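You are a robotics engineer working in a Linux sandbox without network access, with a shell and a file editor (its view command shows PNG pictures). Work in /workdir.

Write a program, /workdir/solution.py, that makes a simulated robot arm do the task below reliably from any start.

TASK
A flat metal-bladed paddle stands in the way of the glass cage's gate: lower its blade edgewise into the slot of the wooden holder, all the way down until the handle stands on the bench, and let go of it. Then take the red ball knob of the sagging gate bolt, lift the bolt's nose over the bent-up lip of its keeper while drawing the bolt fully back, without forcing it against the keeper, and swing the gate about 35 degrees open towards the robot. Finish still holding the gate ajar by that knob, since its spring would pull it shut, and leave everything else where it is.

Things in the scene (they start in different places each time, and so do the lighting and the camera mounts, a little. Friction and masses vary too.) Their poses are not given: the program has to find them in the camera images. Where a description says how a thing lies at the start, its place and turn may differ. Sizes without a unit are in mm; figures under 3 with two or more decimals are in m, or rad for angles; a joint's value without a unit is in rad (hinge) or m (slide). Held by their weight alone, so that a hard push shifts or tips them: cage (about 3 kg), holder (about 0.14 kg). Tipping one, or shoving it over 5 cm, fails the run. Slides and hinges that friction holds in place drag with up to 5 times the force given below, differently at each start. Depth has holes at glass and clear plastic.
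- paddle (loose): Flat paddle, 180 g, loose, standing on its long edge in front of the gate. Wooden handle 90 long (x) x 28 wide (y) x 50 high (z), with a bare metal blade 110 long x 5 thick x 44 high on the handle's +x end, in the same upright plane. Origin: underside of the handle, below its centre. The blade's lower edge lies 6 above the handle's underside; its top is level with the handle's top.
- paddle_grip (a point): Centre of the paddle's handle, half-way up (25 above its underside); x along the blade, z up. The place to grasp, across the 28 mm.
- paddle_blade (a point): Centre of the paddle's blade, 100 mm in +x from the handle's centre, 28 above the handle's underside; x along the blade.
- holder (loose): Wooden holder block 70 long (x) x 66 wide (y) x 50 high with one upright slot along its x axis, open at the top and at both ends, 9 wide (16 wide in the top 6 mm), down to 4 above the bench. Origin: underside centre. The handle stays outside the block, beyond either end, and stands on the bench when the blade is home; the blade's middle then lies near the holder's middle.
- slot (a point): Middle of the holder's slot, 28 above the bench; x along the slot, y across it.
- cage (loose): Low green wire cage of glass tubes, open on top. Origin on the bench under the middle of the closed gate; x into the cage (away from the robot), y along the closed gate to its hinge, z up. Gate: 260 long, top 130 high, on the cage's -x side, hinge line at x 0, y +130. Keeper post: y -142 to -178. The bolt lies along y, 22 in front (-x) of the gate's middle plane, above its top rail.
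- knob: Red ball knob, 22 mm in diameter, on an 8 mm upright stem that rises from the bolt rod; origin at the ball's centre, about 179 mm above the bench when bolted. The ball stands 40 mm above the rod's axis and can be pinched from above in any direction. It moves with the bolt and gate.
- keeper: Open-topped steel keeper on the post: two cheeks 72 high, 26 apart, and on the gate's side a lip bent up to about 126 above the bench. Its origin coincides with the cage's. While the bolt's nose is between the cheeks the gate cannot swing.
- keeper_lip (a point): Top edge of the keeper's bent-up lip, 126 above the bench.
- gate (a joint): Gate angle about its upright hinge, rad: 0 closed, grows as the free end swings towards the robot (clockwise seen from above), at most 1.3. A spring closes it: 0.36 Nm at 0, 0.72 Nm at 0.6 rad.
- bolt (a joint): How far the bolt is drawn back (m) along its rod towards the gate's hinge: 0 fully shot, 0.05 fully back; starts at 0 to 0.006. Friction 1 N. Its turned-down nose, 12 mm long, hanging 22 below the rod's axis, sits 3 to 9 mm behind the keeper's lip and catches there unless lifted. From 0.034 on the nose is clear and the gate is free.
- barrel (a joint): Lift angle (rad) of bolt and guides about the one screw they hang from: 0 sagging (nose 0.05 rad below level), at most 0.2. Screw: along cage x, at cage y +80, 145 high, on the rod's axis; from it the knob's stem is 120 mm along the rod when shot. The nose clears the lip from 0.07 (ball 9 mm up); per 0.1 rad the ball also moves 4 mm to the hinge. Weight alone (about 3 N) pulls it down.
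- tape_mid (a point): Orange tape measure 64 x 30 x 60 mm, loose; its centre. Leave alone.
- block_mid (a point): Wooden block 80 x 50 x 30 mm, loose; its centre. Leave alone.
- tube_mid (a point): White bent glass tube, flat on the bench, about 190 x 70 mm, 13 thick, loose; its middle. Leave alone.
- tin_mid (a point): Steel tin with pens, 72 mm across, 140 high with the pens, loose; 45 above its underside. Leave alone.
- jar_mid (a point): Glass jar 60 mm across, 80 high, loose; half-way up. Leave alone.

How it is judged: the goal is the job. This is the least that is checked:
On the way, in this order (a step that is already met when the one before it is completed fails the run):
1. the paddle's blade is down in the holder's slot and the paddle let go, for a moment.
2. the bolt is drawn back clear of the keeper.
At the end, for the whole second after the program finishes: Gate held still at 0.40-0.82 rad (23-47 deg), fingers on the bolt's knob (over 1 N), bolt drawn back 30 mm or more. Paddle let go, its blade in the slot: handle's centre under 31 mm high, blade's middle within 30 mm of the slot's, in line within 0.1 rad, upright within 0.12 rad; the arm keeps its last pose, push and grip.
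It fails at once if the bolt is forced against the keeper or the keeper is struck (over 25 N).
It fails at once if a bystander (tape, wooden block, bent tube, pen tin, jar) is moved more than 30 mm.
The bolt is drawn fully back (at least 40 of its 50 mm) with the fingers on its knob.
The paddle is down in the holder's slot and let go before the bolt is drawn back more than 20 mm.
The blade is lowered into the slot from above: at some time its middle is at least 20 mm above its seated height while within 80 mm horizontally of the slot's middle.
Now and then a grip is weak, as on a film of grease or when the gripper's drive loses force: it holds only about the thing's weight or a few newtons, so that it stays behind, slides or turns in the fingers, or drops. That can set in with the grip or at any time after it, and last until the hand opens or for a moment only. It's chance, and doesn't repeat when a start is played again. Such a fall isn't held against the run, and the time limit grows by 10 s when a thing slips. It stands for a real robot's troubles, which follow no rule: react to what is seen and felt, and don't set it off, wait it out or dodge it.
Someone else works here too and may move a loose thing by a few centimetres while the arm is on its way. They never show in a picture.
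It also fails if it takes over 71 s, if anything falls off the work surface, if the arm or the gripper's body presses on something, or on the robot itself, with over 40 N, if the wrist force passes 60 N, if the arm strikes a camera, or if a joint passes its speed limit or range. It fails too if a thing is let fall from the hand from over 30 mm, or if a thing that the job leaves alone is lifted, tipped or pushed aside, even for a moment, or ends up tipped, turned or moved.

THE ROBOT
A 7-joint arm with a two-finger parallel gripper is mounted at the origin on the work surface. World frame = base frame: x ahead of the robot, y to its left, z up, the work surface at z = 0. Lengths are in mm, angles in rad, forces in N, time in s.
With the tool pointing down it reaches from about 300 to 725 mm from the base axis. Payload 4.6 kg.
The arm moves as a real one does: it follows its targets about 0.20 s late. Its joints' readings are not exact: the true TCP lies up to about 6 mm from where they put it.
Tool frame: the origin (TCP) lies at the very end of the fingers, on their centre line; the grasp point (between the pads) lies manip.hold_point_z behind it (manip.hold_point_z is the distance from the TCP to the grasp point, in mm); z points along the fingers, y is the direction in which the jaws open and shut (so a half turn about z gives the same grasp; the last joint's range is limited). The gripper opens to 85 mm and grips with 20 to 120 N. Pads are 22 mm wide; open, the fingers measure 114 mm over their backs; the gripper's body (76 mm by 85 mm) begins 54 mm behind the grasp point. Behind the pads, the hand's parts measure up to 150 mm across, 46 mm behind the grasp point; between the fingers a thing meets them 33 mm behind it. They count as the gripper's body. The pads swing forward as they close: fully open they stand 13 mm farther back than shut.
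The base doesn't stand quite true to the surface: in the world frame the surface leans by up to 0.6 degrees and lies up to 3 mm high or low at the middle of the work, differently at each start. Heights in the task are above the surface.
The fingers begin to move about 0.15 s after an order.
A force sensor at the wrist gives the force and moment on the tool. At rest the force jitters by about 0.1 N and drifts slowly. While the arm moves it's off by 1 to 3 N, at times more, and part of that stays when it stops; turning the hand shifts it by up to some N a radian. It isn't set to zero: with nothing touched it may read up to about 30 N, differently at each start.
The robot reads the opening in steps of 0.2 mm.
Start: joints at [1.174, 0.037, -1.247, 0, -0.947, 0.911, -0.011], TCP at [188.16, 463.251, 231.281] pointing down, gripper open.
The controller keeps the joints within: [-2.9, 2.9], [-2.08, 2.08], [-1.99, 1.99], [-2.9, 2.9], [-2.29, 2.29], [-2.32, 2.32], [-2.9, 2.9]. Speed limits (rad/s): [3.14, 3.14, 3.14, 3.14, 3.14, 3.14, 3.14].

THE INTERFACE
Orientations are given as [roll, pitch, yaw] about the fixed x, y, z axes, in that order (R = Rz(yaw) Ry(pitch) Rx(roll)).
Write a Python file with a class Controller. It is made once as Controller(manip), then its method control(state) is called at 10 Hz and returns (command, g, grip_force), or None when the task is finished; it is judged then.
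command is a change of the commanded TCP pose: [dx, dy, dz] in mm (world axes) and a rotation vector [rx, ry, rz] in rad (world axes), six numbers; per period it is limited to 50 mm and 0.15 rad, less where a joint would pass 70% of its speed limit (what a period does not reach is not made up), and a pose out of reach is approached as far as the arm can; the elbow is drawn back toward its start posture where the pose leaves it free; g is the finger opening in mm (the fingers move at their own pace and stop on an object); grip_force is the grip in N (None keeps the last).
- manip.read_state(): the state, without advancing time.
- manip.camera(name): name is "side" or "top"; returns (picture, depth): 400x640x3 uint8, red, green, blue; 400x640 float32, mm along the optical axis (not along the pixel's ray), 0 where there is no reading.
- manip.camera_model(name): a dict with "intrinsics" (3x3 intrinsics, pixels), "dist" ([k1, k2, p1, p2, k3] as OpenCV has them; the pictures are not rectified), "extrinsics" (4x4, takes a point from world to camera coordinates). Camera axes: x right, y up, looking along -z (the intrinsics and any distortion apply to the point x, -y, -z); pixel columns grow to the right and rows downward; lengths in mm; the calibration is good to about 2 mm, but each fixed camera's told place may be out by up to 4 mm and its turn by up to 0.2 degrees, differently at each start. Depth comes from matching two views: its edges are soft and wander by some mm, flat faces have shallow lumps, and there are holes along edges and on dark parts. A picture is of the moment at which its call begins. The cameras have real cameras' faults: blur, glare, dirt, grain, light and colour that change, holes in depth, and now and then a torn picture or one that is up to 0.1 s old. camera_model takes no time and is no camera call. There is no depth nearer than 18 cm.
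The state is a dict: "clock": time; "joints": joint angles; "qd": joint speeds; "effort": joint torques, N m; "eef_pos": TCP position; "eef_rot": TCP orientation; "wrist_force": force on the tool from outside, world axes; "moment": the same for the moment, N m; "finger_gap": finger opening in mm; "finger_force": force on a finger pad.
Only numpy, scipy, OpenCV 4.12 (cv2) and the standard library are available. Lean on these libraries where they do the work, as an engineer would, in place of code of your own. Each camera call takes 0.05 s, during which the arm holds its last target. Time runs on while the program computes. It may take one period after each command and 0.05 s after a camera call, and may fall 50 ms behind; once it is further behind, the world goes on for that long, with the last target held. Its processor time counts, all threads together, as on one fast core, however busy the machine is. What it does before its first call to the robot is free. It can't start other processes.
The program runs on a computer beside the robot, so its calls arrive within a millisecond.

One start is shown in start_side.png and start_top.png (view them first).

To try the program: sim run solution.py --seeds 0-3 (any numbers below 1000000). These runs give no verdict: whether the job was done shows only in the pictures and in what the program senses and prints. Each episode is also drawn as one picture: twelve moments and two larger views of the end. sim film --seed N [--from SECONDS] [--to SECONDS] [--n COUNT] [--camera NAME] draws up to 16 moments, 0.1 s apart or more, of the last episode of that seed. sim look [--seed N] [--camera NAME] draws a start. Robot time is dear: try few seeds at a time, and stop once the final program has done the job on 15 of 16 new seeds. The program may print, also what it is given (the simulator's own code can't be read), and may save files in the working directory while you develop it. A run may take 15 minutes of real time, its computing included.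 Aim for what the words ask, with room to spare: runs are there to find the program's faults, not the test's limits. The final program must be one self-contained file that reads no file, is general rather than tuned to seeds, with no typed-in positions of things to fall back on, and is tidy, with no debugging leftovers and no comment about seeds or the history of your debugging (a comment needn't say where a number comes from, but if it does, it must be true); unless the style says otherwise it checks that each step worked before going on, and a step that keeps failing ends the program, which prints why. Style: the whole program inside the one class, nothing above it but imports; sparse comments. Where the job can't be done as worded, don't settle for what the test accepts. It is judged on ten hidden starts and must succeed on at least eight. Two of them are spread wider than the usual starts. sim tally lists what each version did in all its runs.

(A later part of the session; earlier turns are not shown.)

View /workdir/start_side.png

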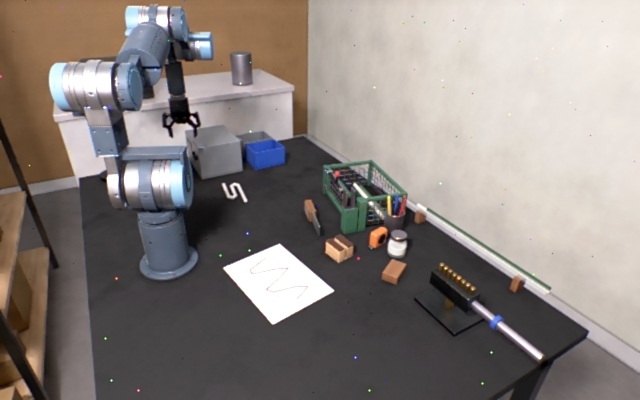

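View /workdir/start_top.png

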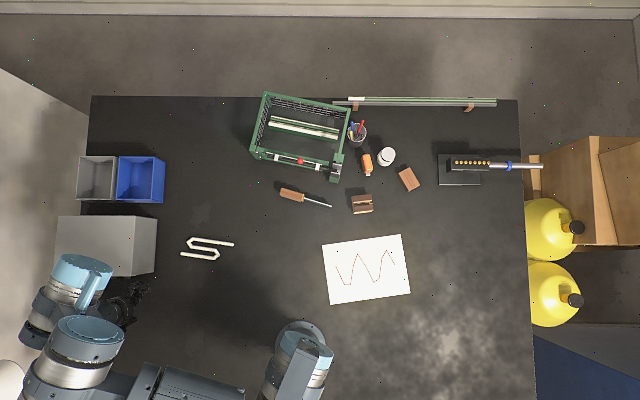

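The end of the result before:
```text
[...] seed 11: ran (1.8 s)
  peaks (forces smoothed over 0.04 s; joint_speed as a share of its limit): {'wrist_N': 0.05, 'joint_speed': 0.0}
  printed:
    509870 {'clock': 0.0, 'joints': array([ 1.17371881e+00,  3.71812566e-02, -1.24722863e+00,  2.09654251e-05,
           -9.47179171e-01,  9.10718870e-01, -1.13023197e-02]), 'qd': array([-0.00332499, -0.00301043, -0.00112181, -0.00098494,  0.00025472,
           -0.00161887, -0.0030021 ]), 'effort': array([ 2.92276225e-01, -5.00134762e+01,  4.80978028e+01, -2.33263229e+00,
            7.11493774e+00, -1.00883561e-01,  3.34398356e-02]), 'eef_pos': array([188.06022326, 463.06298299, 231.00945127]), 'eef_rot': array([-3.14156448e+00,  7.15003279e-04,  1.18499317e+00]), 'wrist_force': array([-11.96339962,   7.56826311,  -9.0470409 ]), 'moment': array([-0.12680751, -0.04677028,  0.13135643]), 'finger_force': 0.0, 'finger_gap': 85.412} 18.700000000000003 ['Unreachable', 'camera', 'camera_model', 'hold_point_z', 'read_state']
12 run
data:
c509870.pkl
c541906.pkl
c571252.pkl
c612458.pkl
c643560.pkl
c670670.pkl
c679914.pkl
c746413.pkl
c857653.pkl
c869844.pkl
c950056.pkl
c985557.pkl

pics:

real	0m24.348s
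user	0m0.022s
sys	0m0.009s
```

```bash
cd /workdir; i=0; for k in 746413 541906 869844 612458 643560 679914 857653 670670 985557 571252 950056 509870; do mv data/c$k.pkl data/s$i.pkl; i=$((i+1)); done
cat > v.py <<'E'
import pickle,cv2,numpy as np
np.set_printoptions(precision=3,suppress=True)
D=[pickle.load(open(f'data/s{i}.pkl','rb')) for i in range(12)]
for n in('top','side'):
    for d in D[:3]:
        m=d[n+'_m'];print(m, np.linalg.inv(m['extrinsics'])[:3,3])
def mont(f,name):
    T=[f(d) for d in D]
    cv2.imwrite(name,cv2.vconcat([cv2.hconcat(T[i:i+3]) for i in range(0,12,3)]))
mont(lambda d:cv2.resize(d['top'][0][0][60:280,170:480,::-1],None,fx=2,fy=2,interpolation=cv2.INTER_CUBIC),'a.png')
mont(lambda d:cv2.resize(d['side'][0][0][110:330,170:480,::-1],None,fx=2,fy=2,interpolation=cv2.INTER_CUBIC),'b.png')
E
python3 v.py
```

View /workdir/a.png

View /workdir/b.png

```text
{'intrinsics': array([[344.667,   0.   , 319.5  ],
       [  0.   , 344.667, 199.5  ],
       [  0.   ,   0.   ,   1.   ]]), 'dist': array([-0.,  0.,  0.,  0.,  0.]), 'extrinsics': array([[   -0.006,    -1.   ,    -0.004,   -74.641],
       [    0.99 ,    -0.006,     0.138,  -540.184],
       [   -0.138,    -0.003,     0.99 , -1216.529],
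       [    0.   ,     0.   ,     0.   ,     1.   ]])} [ 367.222  -81.372 1278.999]
{'intrinsics': array([[344.667,   0.   , 319.5  ],
       [  0.   , 344.667, 199.5  ],
       [  0.   ,   0.   ,   1.   ]]), 'dist': array([-0.,  0.,  0.,  0.,  0.]), 'extrinsics': array([[   -0.02 ,    -1.   ,    -0.002,   -54.191],
       [    0.99 ,    -0.02 ,     0.138,  -540.017],
       [   -0.138,     0.001,     0.99 , -1237.613],
       [    0.   ,     0.   ,     0.   ,     1.   ]])} [ 362.734  -63.723 1300.232]
{'intrinsics': array([[344.667,   0.   , 319.5  ],
       [  0.   , 344.667, 199.5  ],
       [  0.   ,   0.   ,   1.   ]]), 'dist': array([-0.,  0.,  0.,  0.,  0.]), 'extrinsics': array([[    0.015,    -1.   ,     0.02 ,   -86.984],
       [    0.99 ,     0.017,     0.143,  -540.181],
       [   -0.143,     0.018,     0.99 , -1235.422],
       [    0.   ,     0.   ,     0.   ,     1.   ]])} [ 359.354  -55.555 1301.31 ]
{'intrinsics': array([[392.58,   0.  , 317.79],
       [  0.  , 392.03, 199.69],
       [  0.  ,   0.  ,   1.  ]]), 'dist': array([-0.055,  0.061, -0.   ,  0.001, -0.021]), 'extrinsics': array([[    0.867,    -0.498,     0.006,  -499.579],
       [    0.245,     0.436,     0.866,  -206.249],
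       [   -0.434,    -0.749,     0.5  , -1272.709],
       [    0.   ,     0.   ,     0.   ,     1.   ]])} [  -69.142 -1112.428   818.31 ]
{'intrinsics': array([[392.58,   0.  , 317.79],
       [  0.  , 392.03, 199.69],
       [  0.  ,   0.  ,   1.  ]]), 'dist': array([-0.055,  0.061, -0.   ,  0.001, -0.021]), 'extrinsics': array([[    0.858,    -0.514,    -0.03 ,  -482.244],
       [    0.288,     0.431,     0.855,  -229.782],
       [   -0.426,    -0.742,     0.518, -1272.753],
       [    0.   ,     0.   ,     0.   ,     1.   ]])} [  -62.829 -1092.861   840.813]
{'intrinsics': array([[392.58,   0.  , 317.79],
       [  0.  , 392.03, 199.69],
       [  0.  ,   0.  ,   1.  ]]), 'dist': array([-0.055,  0.061, -0.   ,  0.001, -0.021]), 'extrinsics': array([[    0.858,    -0.513,     0.008,  -505.147],
       [    0.261,     0.45 ,     0.854,  -210.677],
       [   -0.442,    -0.731,     0.521, -1275.888],
       [    0.   ,     0.   ,     0.   ,     1.   ]])} [  -75.549 -1096.535   848.147]
```

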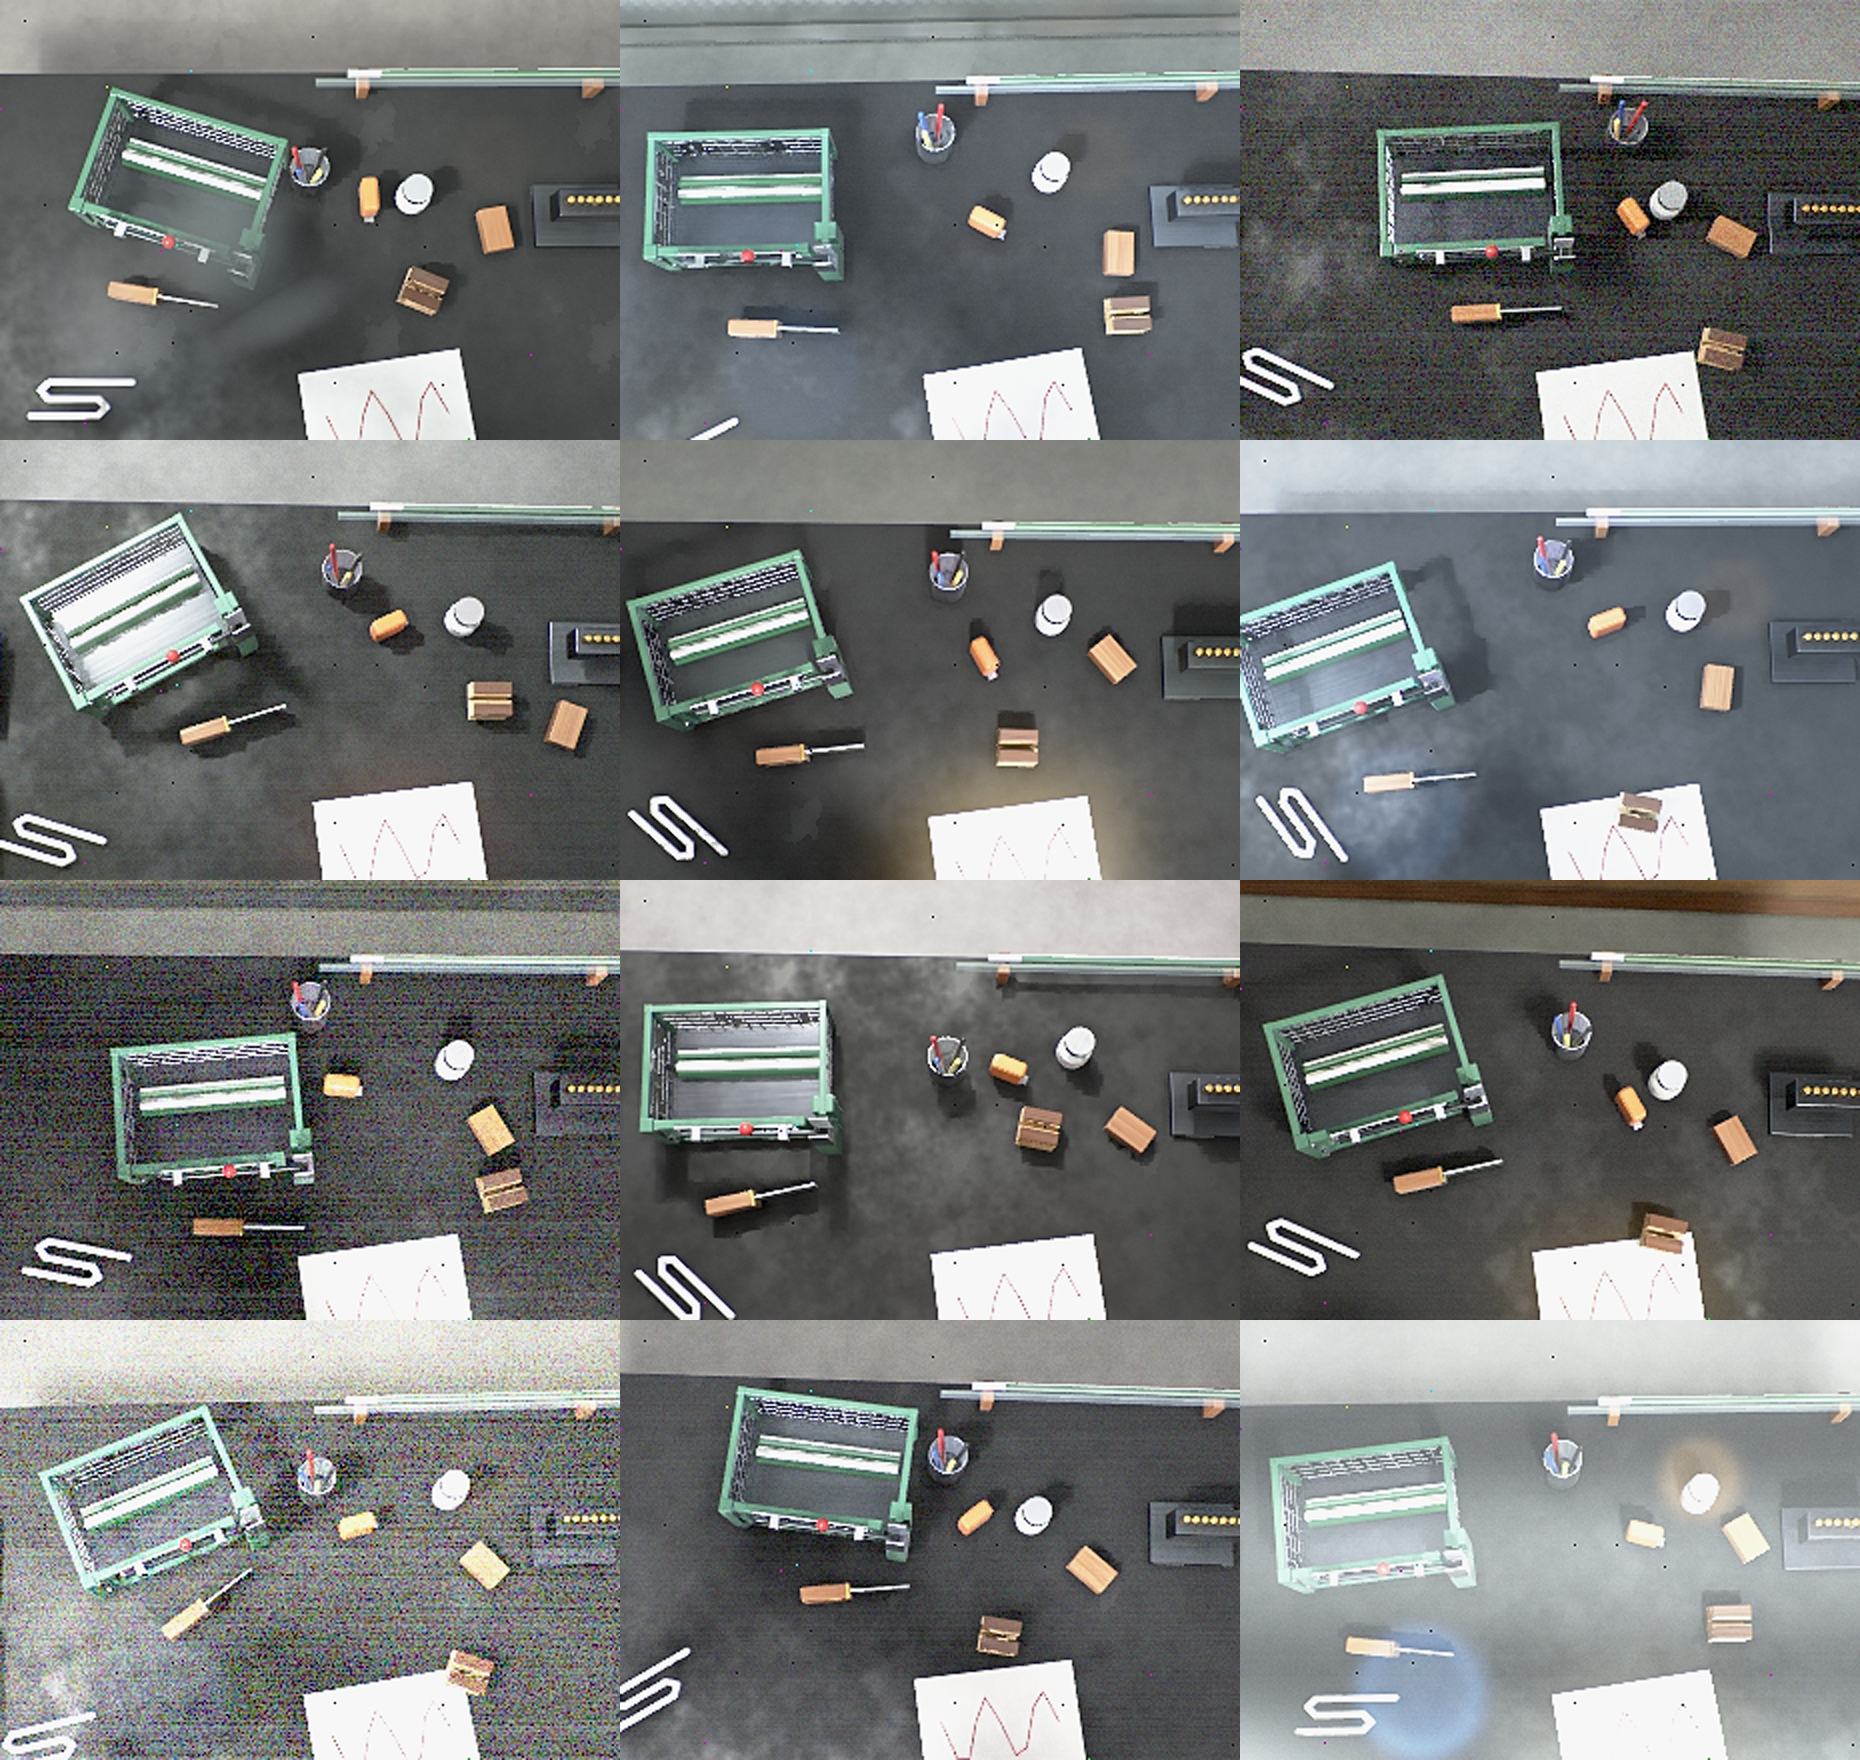

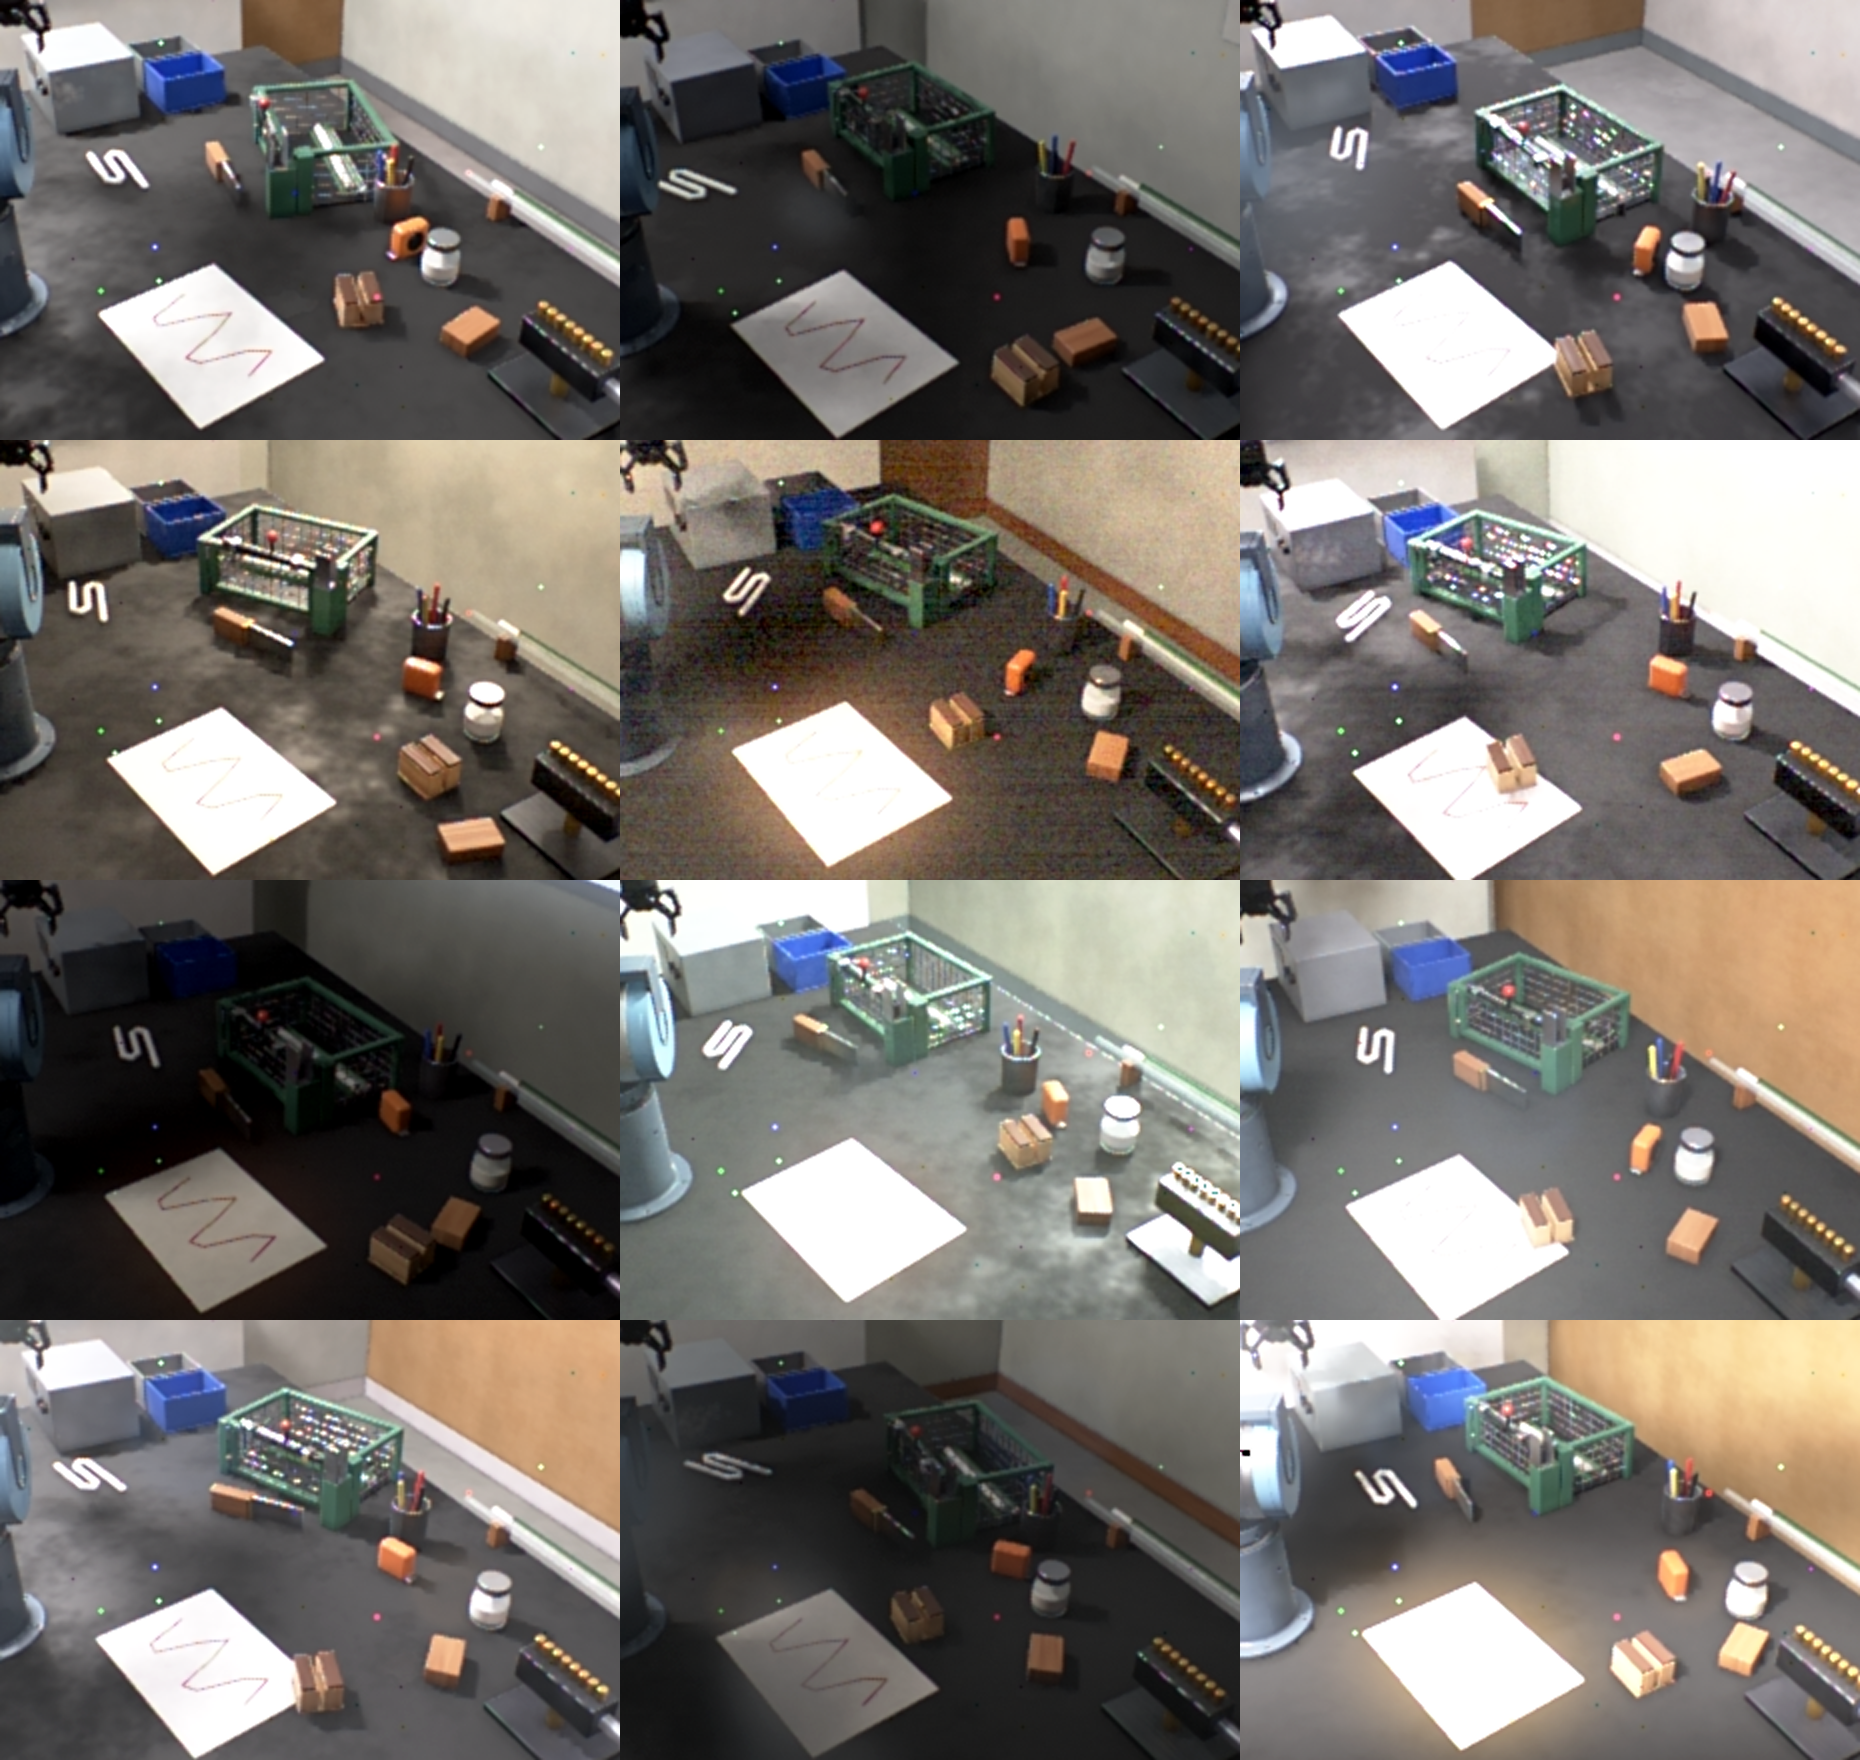

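```bash
cd /workdir; cat > u.py <<'E'
import pickle,cv2,numpy as np,warnings
warnings.simplefilter('ignore')
np.set_printoptions(precision=3,suppress=True,linewidth=160)
D=[pickle.load(open(f'data/s{i}.pkl','rb')) for i in range(12)]
def mont(T,name,n=3):
    T=list(T)
    while len(T)%n:T.append(T[0]*0)
    cv2.imwrite(name,cv2.vconcat([cv2.hconcat(T[i:i+n]) for i in range(0,len(T),n)]))
def cloud(d,n):
    m=d[n+'_m'];Z=np.stack([f[1] for f in d[n]]);Z[Z==0]=np.nan;Z=np.nanmedian(Z,0)
    u,v=np.meshgrid(np.arange(640.),np.arange(400.))
    p=cv2.undistortPoints(np.stack([u,v],-1).reshape(-1,1,2),m['intrinsics'],m['dist']).reshape(400,640,2)
    r=np.dstack([p[...,0],-p[...,1],-np.ones((400,640))]);E=np.linalg.inv(m['extrinsics'])
    return (r*Z[...,None])@E[:3,:3].T+E[:3,3]
def col(z,lo,hi):
    c=cv2.applyColorMap(np.clip((np.nan_to_num(z)-lo)/(hi-lo)*255,0,255).astype('uint8'),cv2.COLORMAP_TURBO);c[np.isnan(z)]=0;return c
E
cat > v.py <<'E'
from u import *
mont([cv2.resize(col(cloud(d,'top')[60:280,170:480,2],-15,190),None,fx=2,fy=2,interpolation=0) for d in D],'a.png')
mont([cv2.resize(col(cloud(d,'side')[110:330,170:480,2],-15,190),None,fx=2,fy=2,interpolation=0) for d in D[:6]]+[cv2.resize(col(cloud(d,n)[:,:,2],-15,15),(620,440),interpolation=0) for n in ('top','side') for d in D[:3] ],'b.png')
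for d in D:
  for n in('top','side'):
    P=cloud(d,n).reshape(-1,3);P=P[(abs(P[:,2])<20)&(P[:,0]>250)&(P[:,0]<800)&(abs(P[:,1])<500)]
    for i in range(3):
        A=np.c_[P[:,0]-500,P[:,1],np.ones(len(P))];c=np.linalg.lstsq(A,P[:,2])[0];r=P[:,2]-A@c;P=P[abs(r)<2.5*r.std()]
    print(n,len(P),c,r.std(), [round(f[0].mean(),1) for f in d[n]], np.median(abs(d[n][0][1]-d[n][3][1])[150:250,250:400]))
E
python3 v.py
```

View /workdir/a.png

View /workdir/b.png

```text
top 32032 [0.001 0.007 5.266] 2.5709243362398055 [np.float64(120.8), np.float64(114.5), np.float64(114.5), np.float64(114.5), np.float64(114.5)] 4.307373
side 18225 [-0.003  0.008  2.435] 1.9300977046806547 [np.float64(138.4), np.float64(134.4), np.float64(138.4), np.float64(138.5), np.float64(132.8)] 6.7771606
top 31546 [-0.006  0.005 -0.416] 2.8782478620370724 [np.float64(154.1), np.float64(154.3), np.float64(151.9), np.float64(155.0), np.float64(156.9)] 4.3012085
side 19363 [-0.011 -0.001 -5.866] 2.0280717513993642 [np.float64(86.5), np.float64(88.1), np.float64(88.1), np.float64(91.4), np.float64(88.3)] 6.7053223
top 31434 [0.007 0.007 2.527] 2.8570385582399185 [np.float64(102.9), np.float64(102.9), np.float64(102.3), np.float64(103.2), np.float64(100.6)] 4.5942993
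side 17845 [0.006 0.009 4.097] 1.910226522539651 [np.float64(130.0), np.float64(133.3), np.float64(134.9), np.float64(133.4), np.float64(135.1)] 6.1829224
top 31263 [ 0.013  0.002 -3.364] 2.9287888822403283 [np.float64(123.0), np.float64(121.1), np.float64(122.8), np.float64(123.8), np.float64(118.4)] 4.569519
side 19149 [ 0.011 -0.    -7.107] 1.8711182471424466 [np.float64(128.6), np.float64(128.4), np.float64(121.8), np.float64(130.2), np.float64(128.7)] 5.9396973
top 30863 [-0.005 -0.     4.316] 2.892879473111125 [np.float64(118.8), np.float64(119.1), np.float64(125.2), np.float64(120.9), np.float64(118.3)] 4.4991455
side 18781 [-0.007  0.001  3.723] 1.8534785740484923 [np.float64(117.3), np.float64(117.4), np.float64(118.0), np.float64(117.7), np.float64(121.1)] 6.4140015
top 31375 [0.003 0.011 0.754] 3.0027874475713348 [np.float64(151.4), np.float64(150.4), np.float64(151.4), np.float64(151.4), np.float64(149.3)] 4.255371
side 18678 [-0.001  0.011  3.914] 1.861143484736861 [np.float64(179.0), np.float64(178.3), np.float64(179.7), np.float64(177.3), np.float64(179.0)] 6.3875732
top 30939 [-0.005 -0.001  2.785] 3.0242141708425425 [np.float64(126.2), np.float64(123.9), np.float64(127.4), np.float64(126.6), np.float64(127.7)] 4.4484253
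side 17078 [-0.004  0.002  3.165] 2.1191883008375854 [np.float64(63.7), np.float64(61.2), np.float64(63.6), np.float64(61.4), np.float64(61.3)] 8.883057
top 31597 [ 0.01   0.009 -0.852] 2.9556883359005206 [np.float64(128.4), np.float64(129.7), np.float64(132.1), np.float64(133.3), np.float64(133.2)] 4.44928
side 17943 [0.003 0.009 4.601] 1.8814241818112263 [np.float64(170.7), np.float64(173.4), np.float64(172.5), np.float64(170.3), np.float64(173.6)] 5.8640137
top 31791 [-0.001  0.     5.065] 2.797329324388469 [np.float64(98.5), np.float64(98.4), np.float64(97.7), np.float64(95.8), np.float64(96.1)] 4.3501587
side 18404 [-0.005 -0.002 -2.119] 2.029897836060243 [np.float64(149.0), np.float64(149.1), np.float64(144.7), np.float64(149.0), np.float64(149.1)] 6.07605
top 31436 [-0.005 -0.003 -1.426] 2.8158227764355432 [np.float64(169.5), np.float64(169.9), np.float64(169.8), np.float64(169.4), np.float64(169.5)] 4.312744
side 18975 [-0.01  -0.     0.119] 1.8926646525932 [np.float64(150.1), np.float64(147.6), np.float64(148.3), np.float64(145.3), np.float64(145.0)] 6.034973
top 31750 [-0.007  0.006  0.366] 2.720076467218311 [np.float64(129.5), np.float64(128.0), np.float64(128.5), np.float64(131.1), np.float64(130.2)] 4.6427
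side 19200 [-0.009  0.007  5.195] 1.8315829320396493 [np.float64(78.3), np.float64(79.8), np.float64(76.3), np.float64(75.8), np.float64(82.8)] 6.9141235
top 31016 [ 0.005 -0.003 -1.122] 2.9251081280593483 [np.float64(193.7), np.float64(195.6), np.float64(187.8), np.float64(191.9), np.float64(191.2)] 4.612488
side 18804 [ 0.001 -0.003 -0.062] 1.9265770532751114 [np.float64(163.2), np.float64(164.0), np.float64(163.2), np.float64(166.8), np.float64(162.5)] 6.1245117
```

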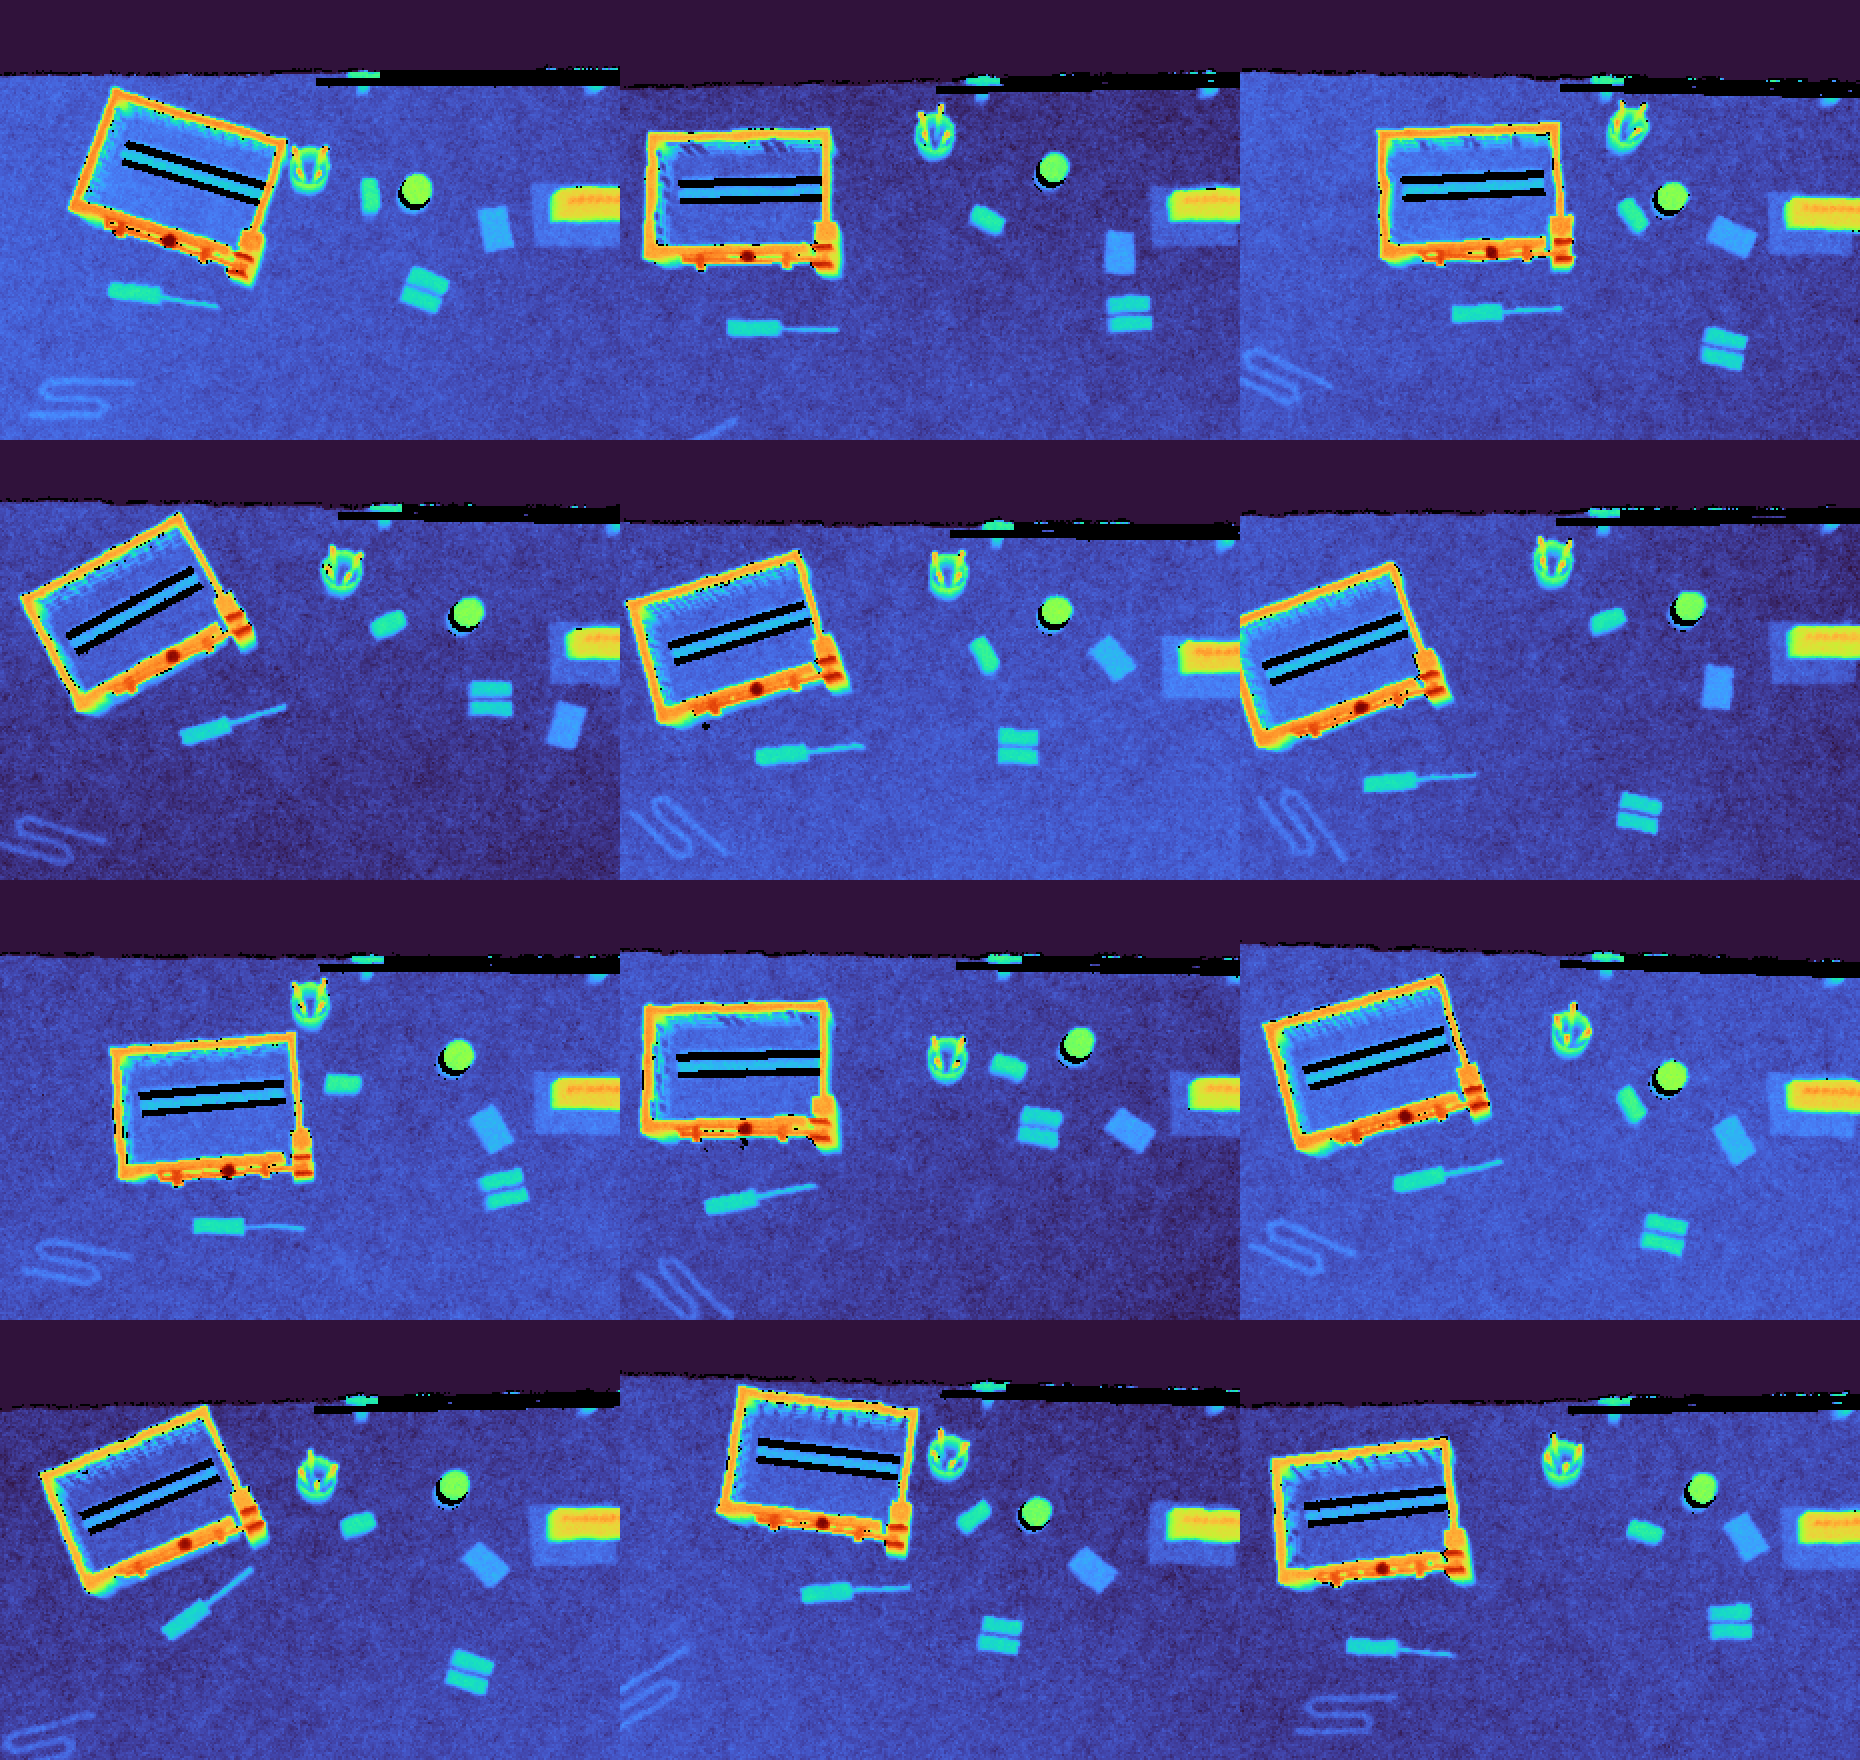

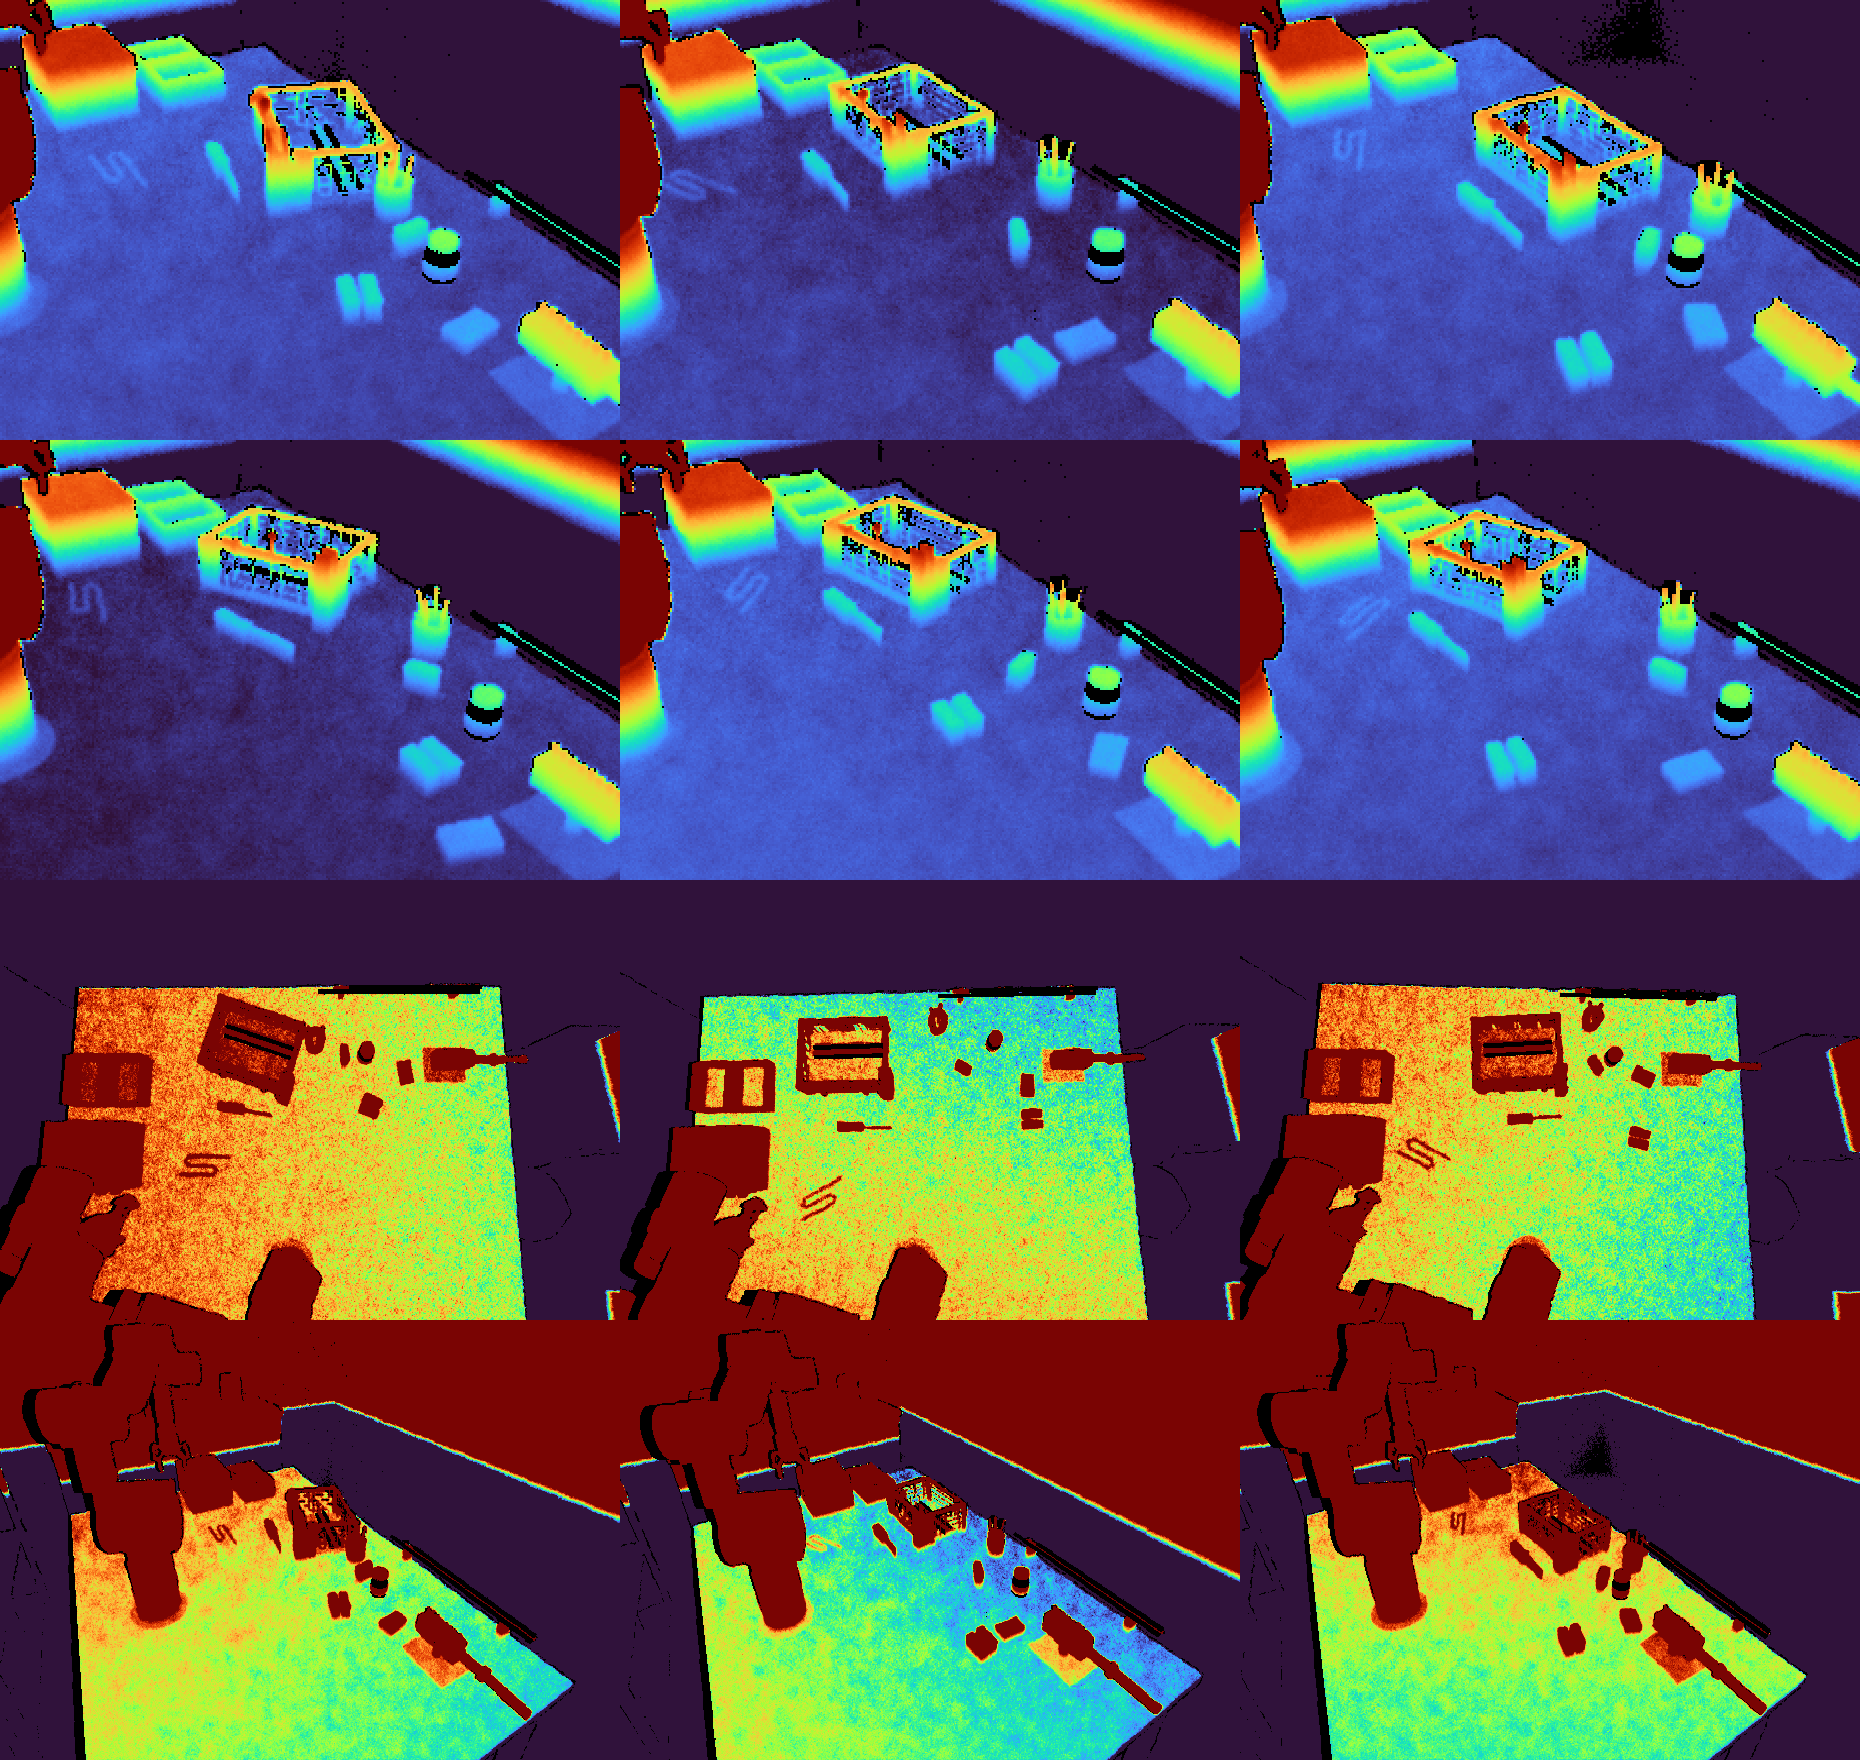

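```bash
cd /workdir; cat > v.py <<'E'
from u import *
tp=[(423,290),(507,315),(483,348),(490,260),(397,307),(400,372),(502,310),(420,248),(423,352),(471,352),(380,316),(490,303)]
sp=[(358,298),(405,368),(343,362),(430,326),(337,280),(271,324),(402,368),(405,260),(306,338),(318,360),(298,292),(403,342)]
T=[]
for d,a,b in zip(D,tp,sp):
    for n,(u,v),y0 in(('top',a,60),('side',b,110)):
        im=np.mean([f[0] for f in d[n]],0);u=u//2+170;v=v//2+y0
        c=im[v-22:v+22,u-22:u+22,::-1];c=(c-c.min())/(np.percentile(c,99.5)-c.min())*255
        T.append(cv2.resize(c.clip(0,255).astype('uint8'),None,fx=7,fy=7,interpolation=0))
mont(T,'a.png',6)
E
python3 v.py
```

View /workdir/a.png

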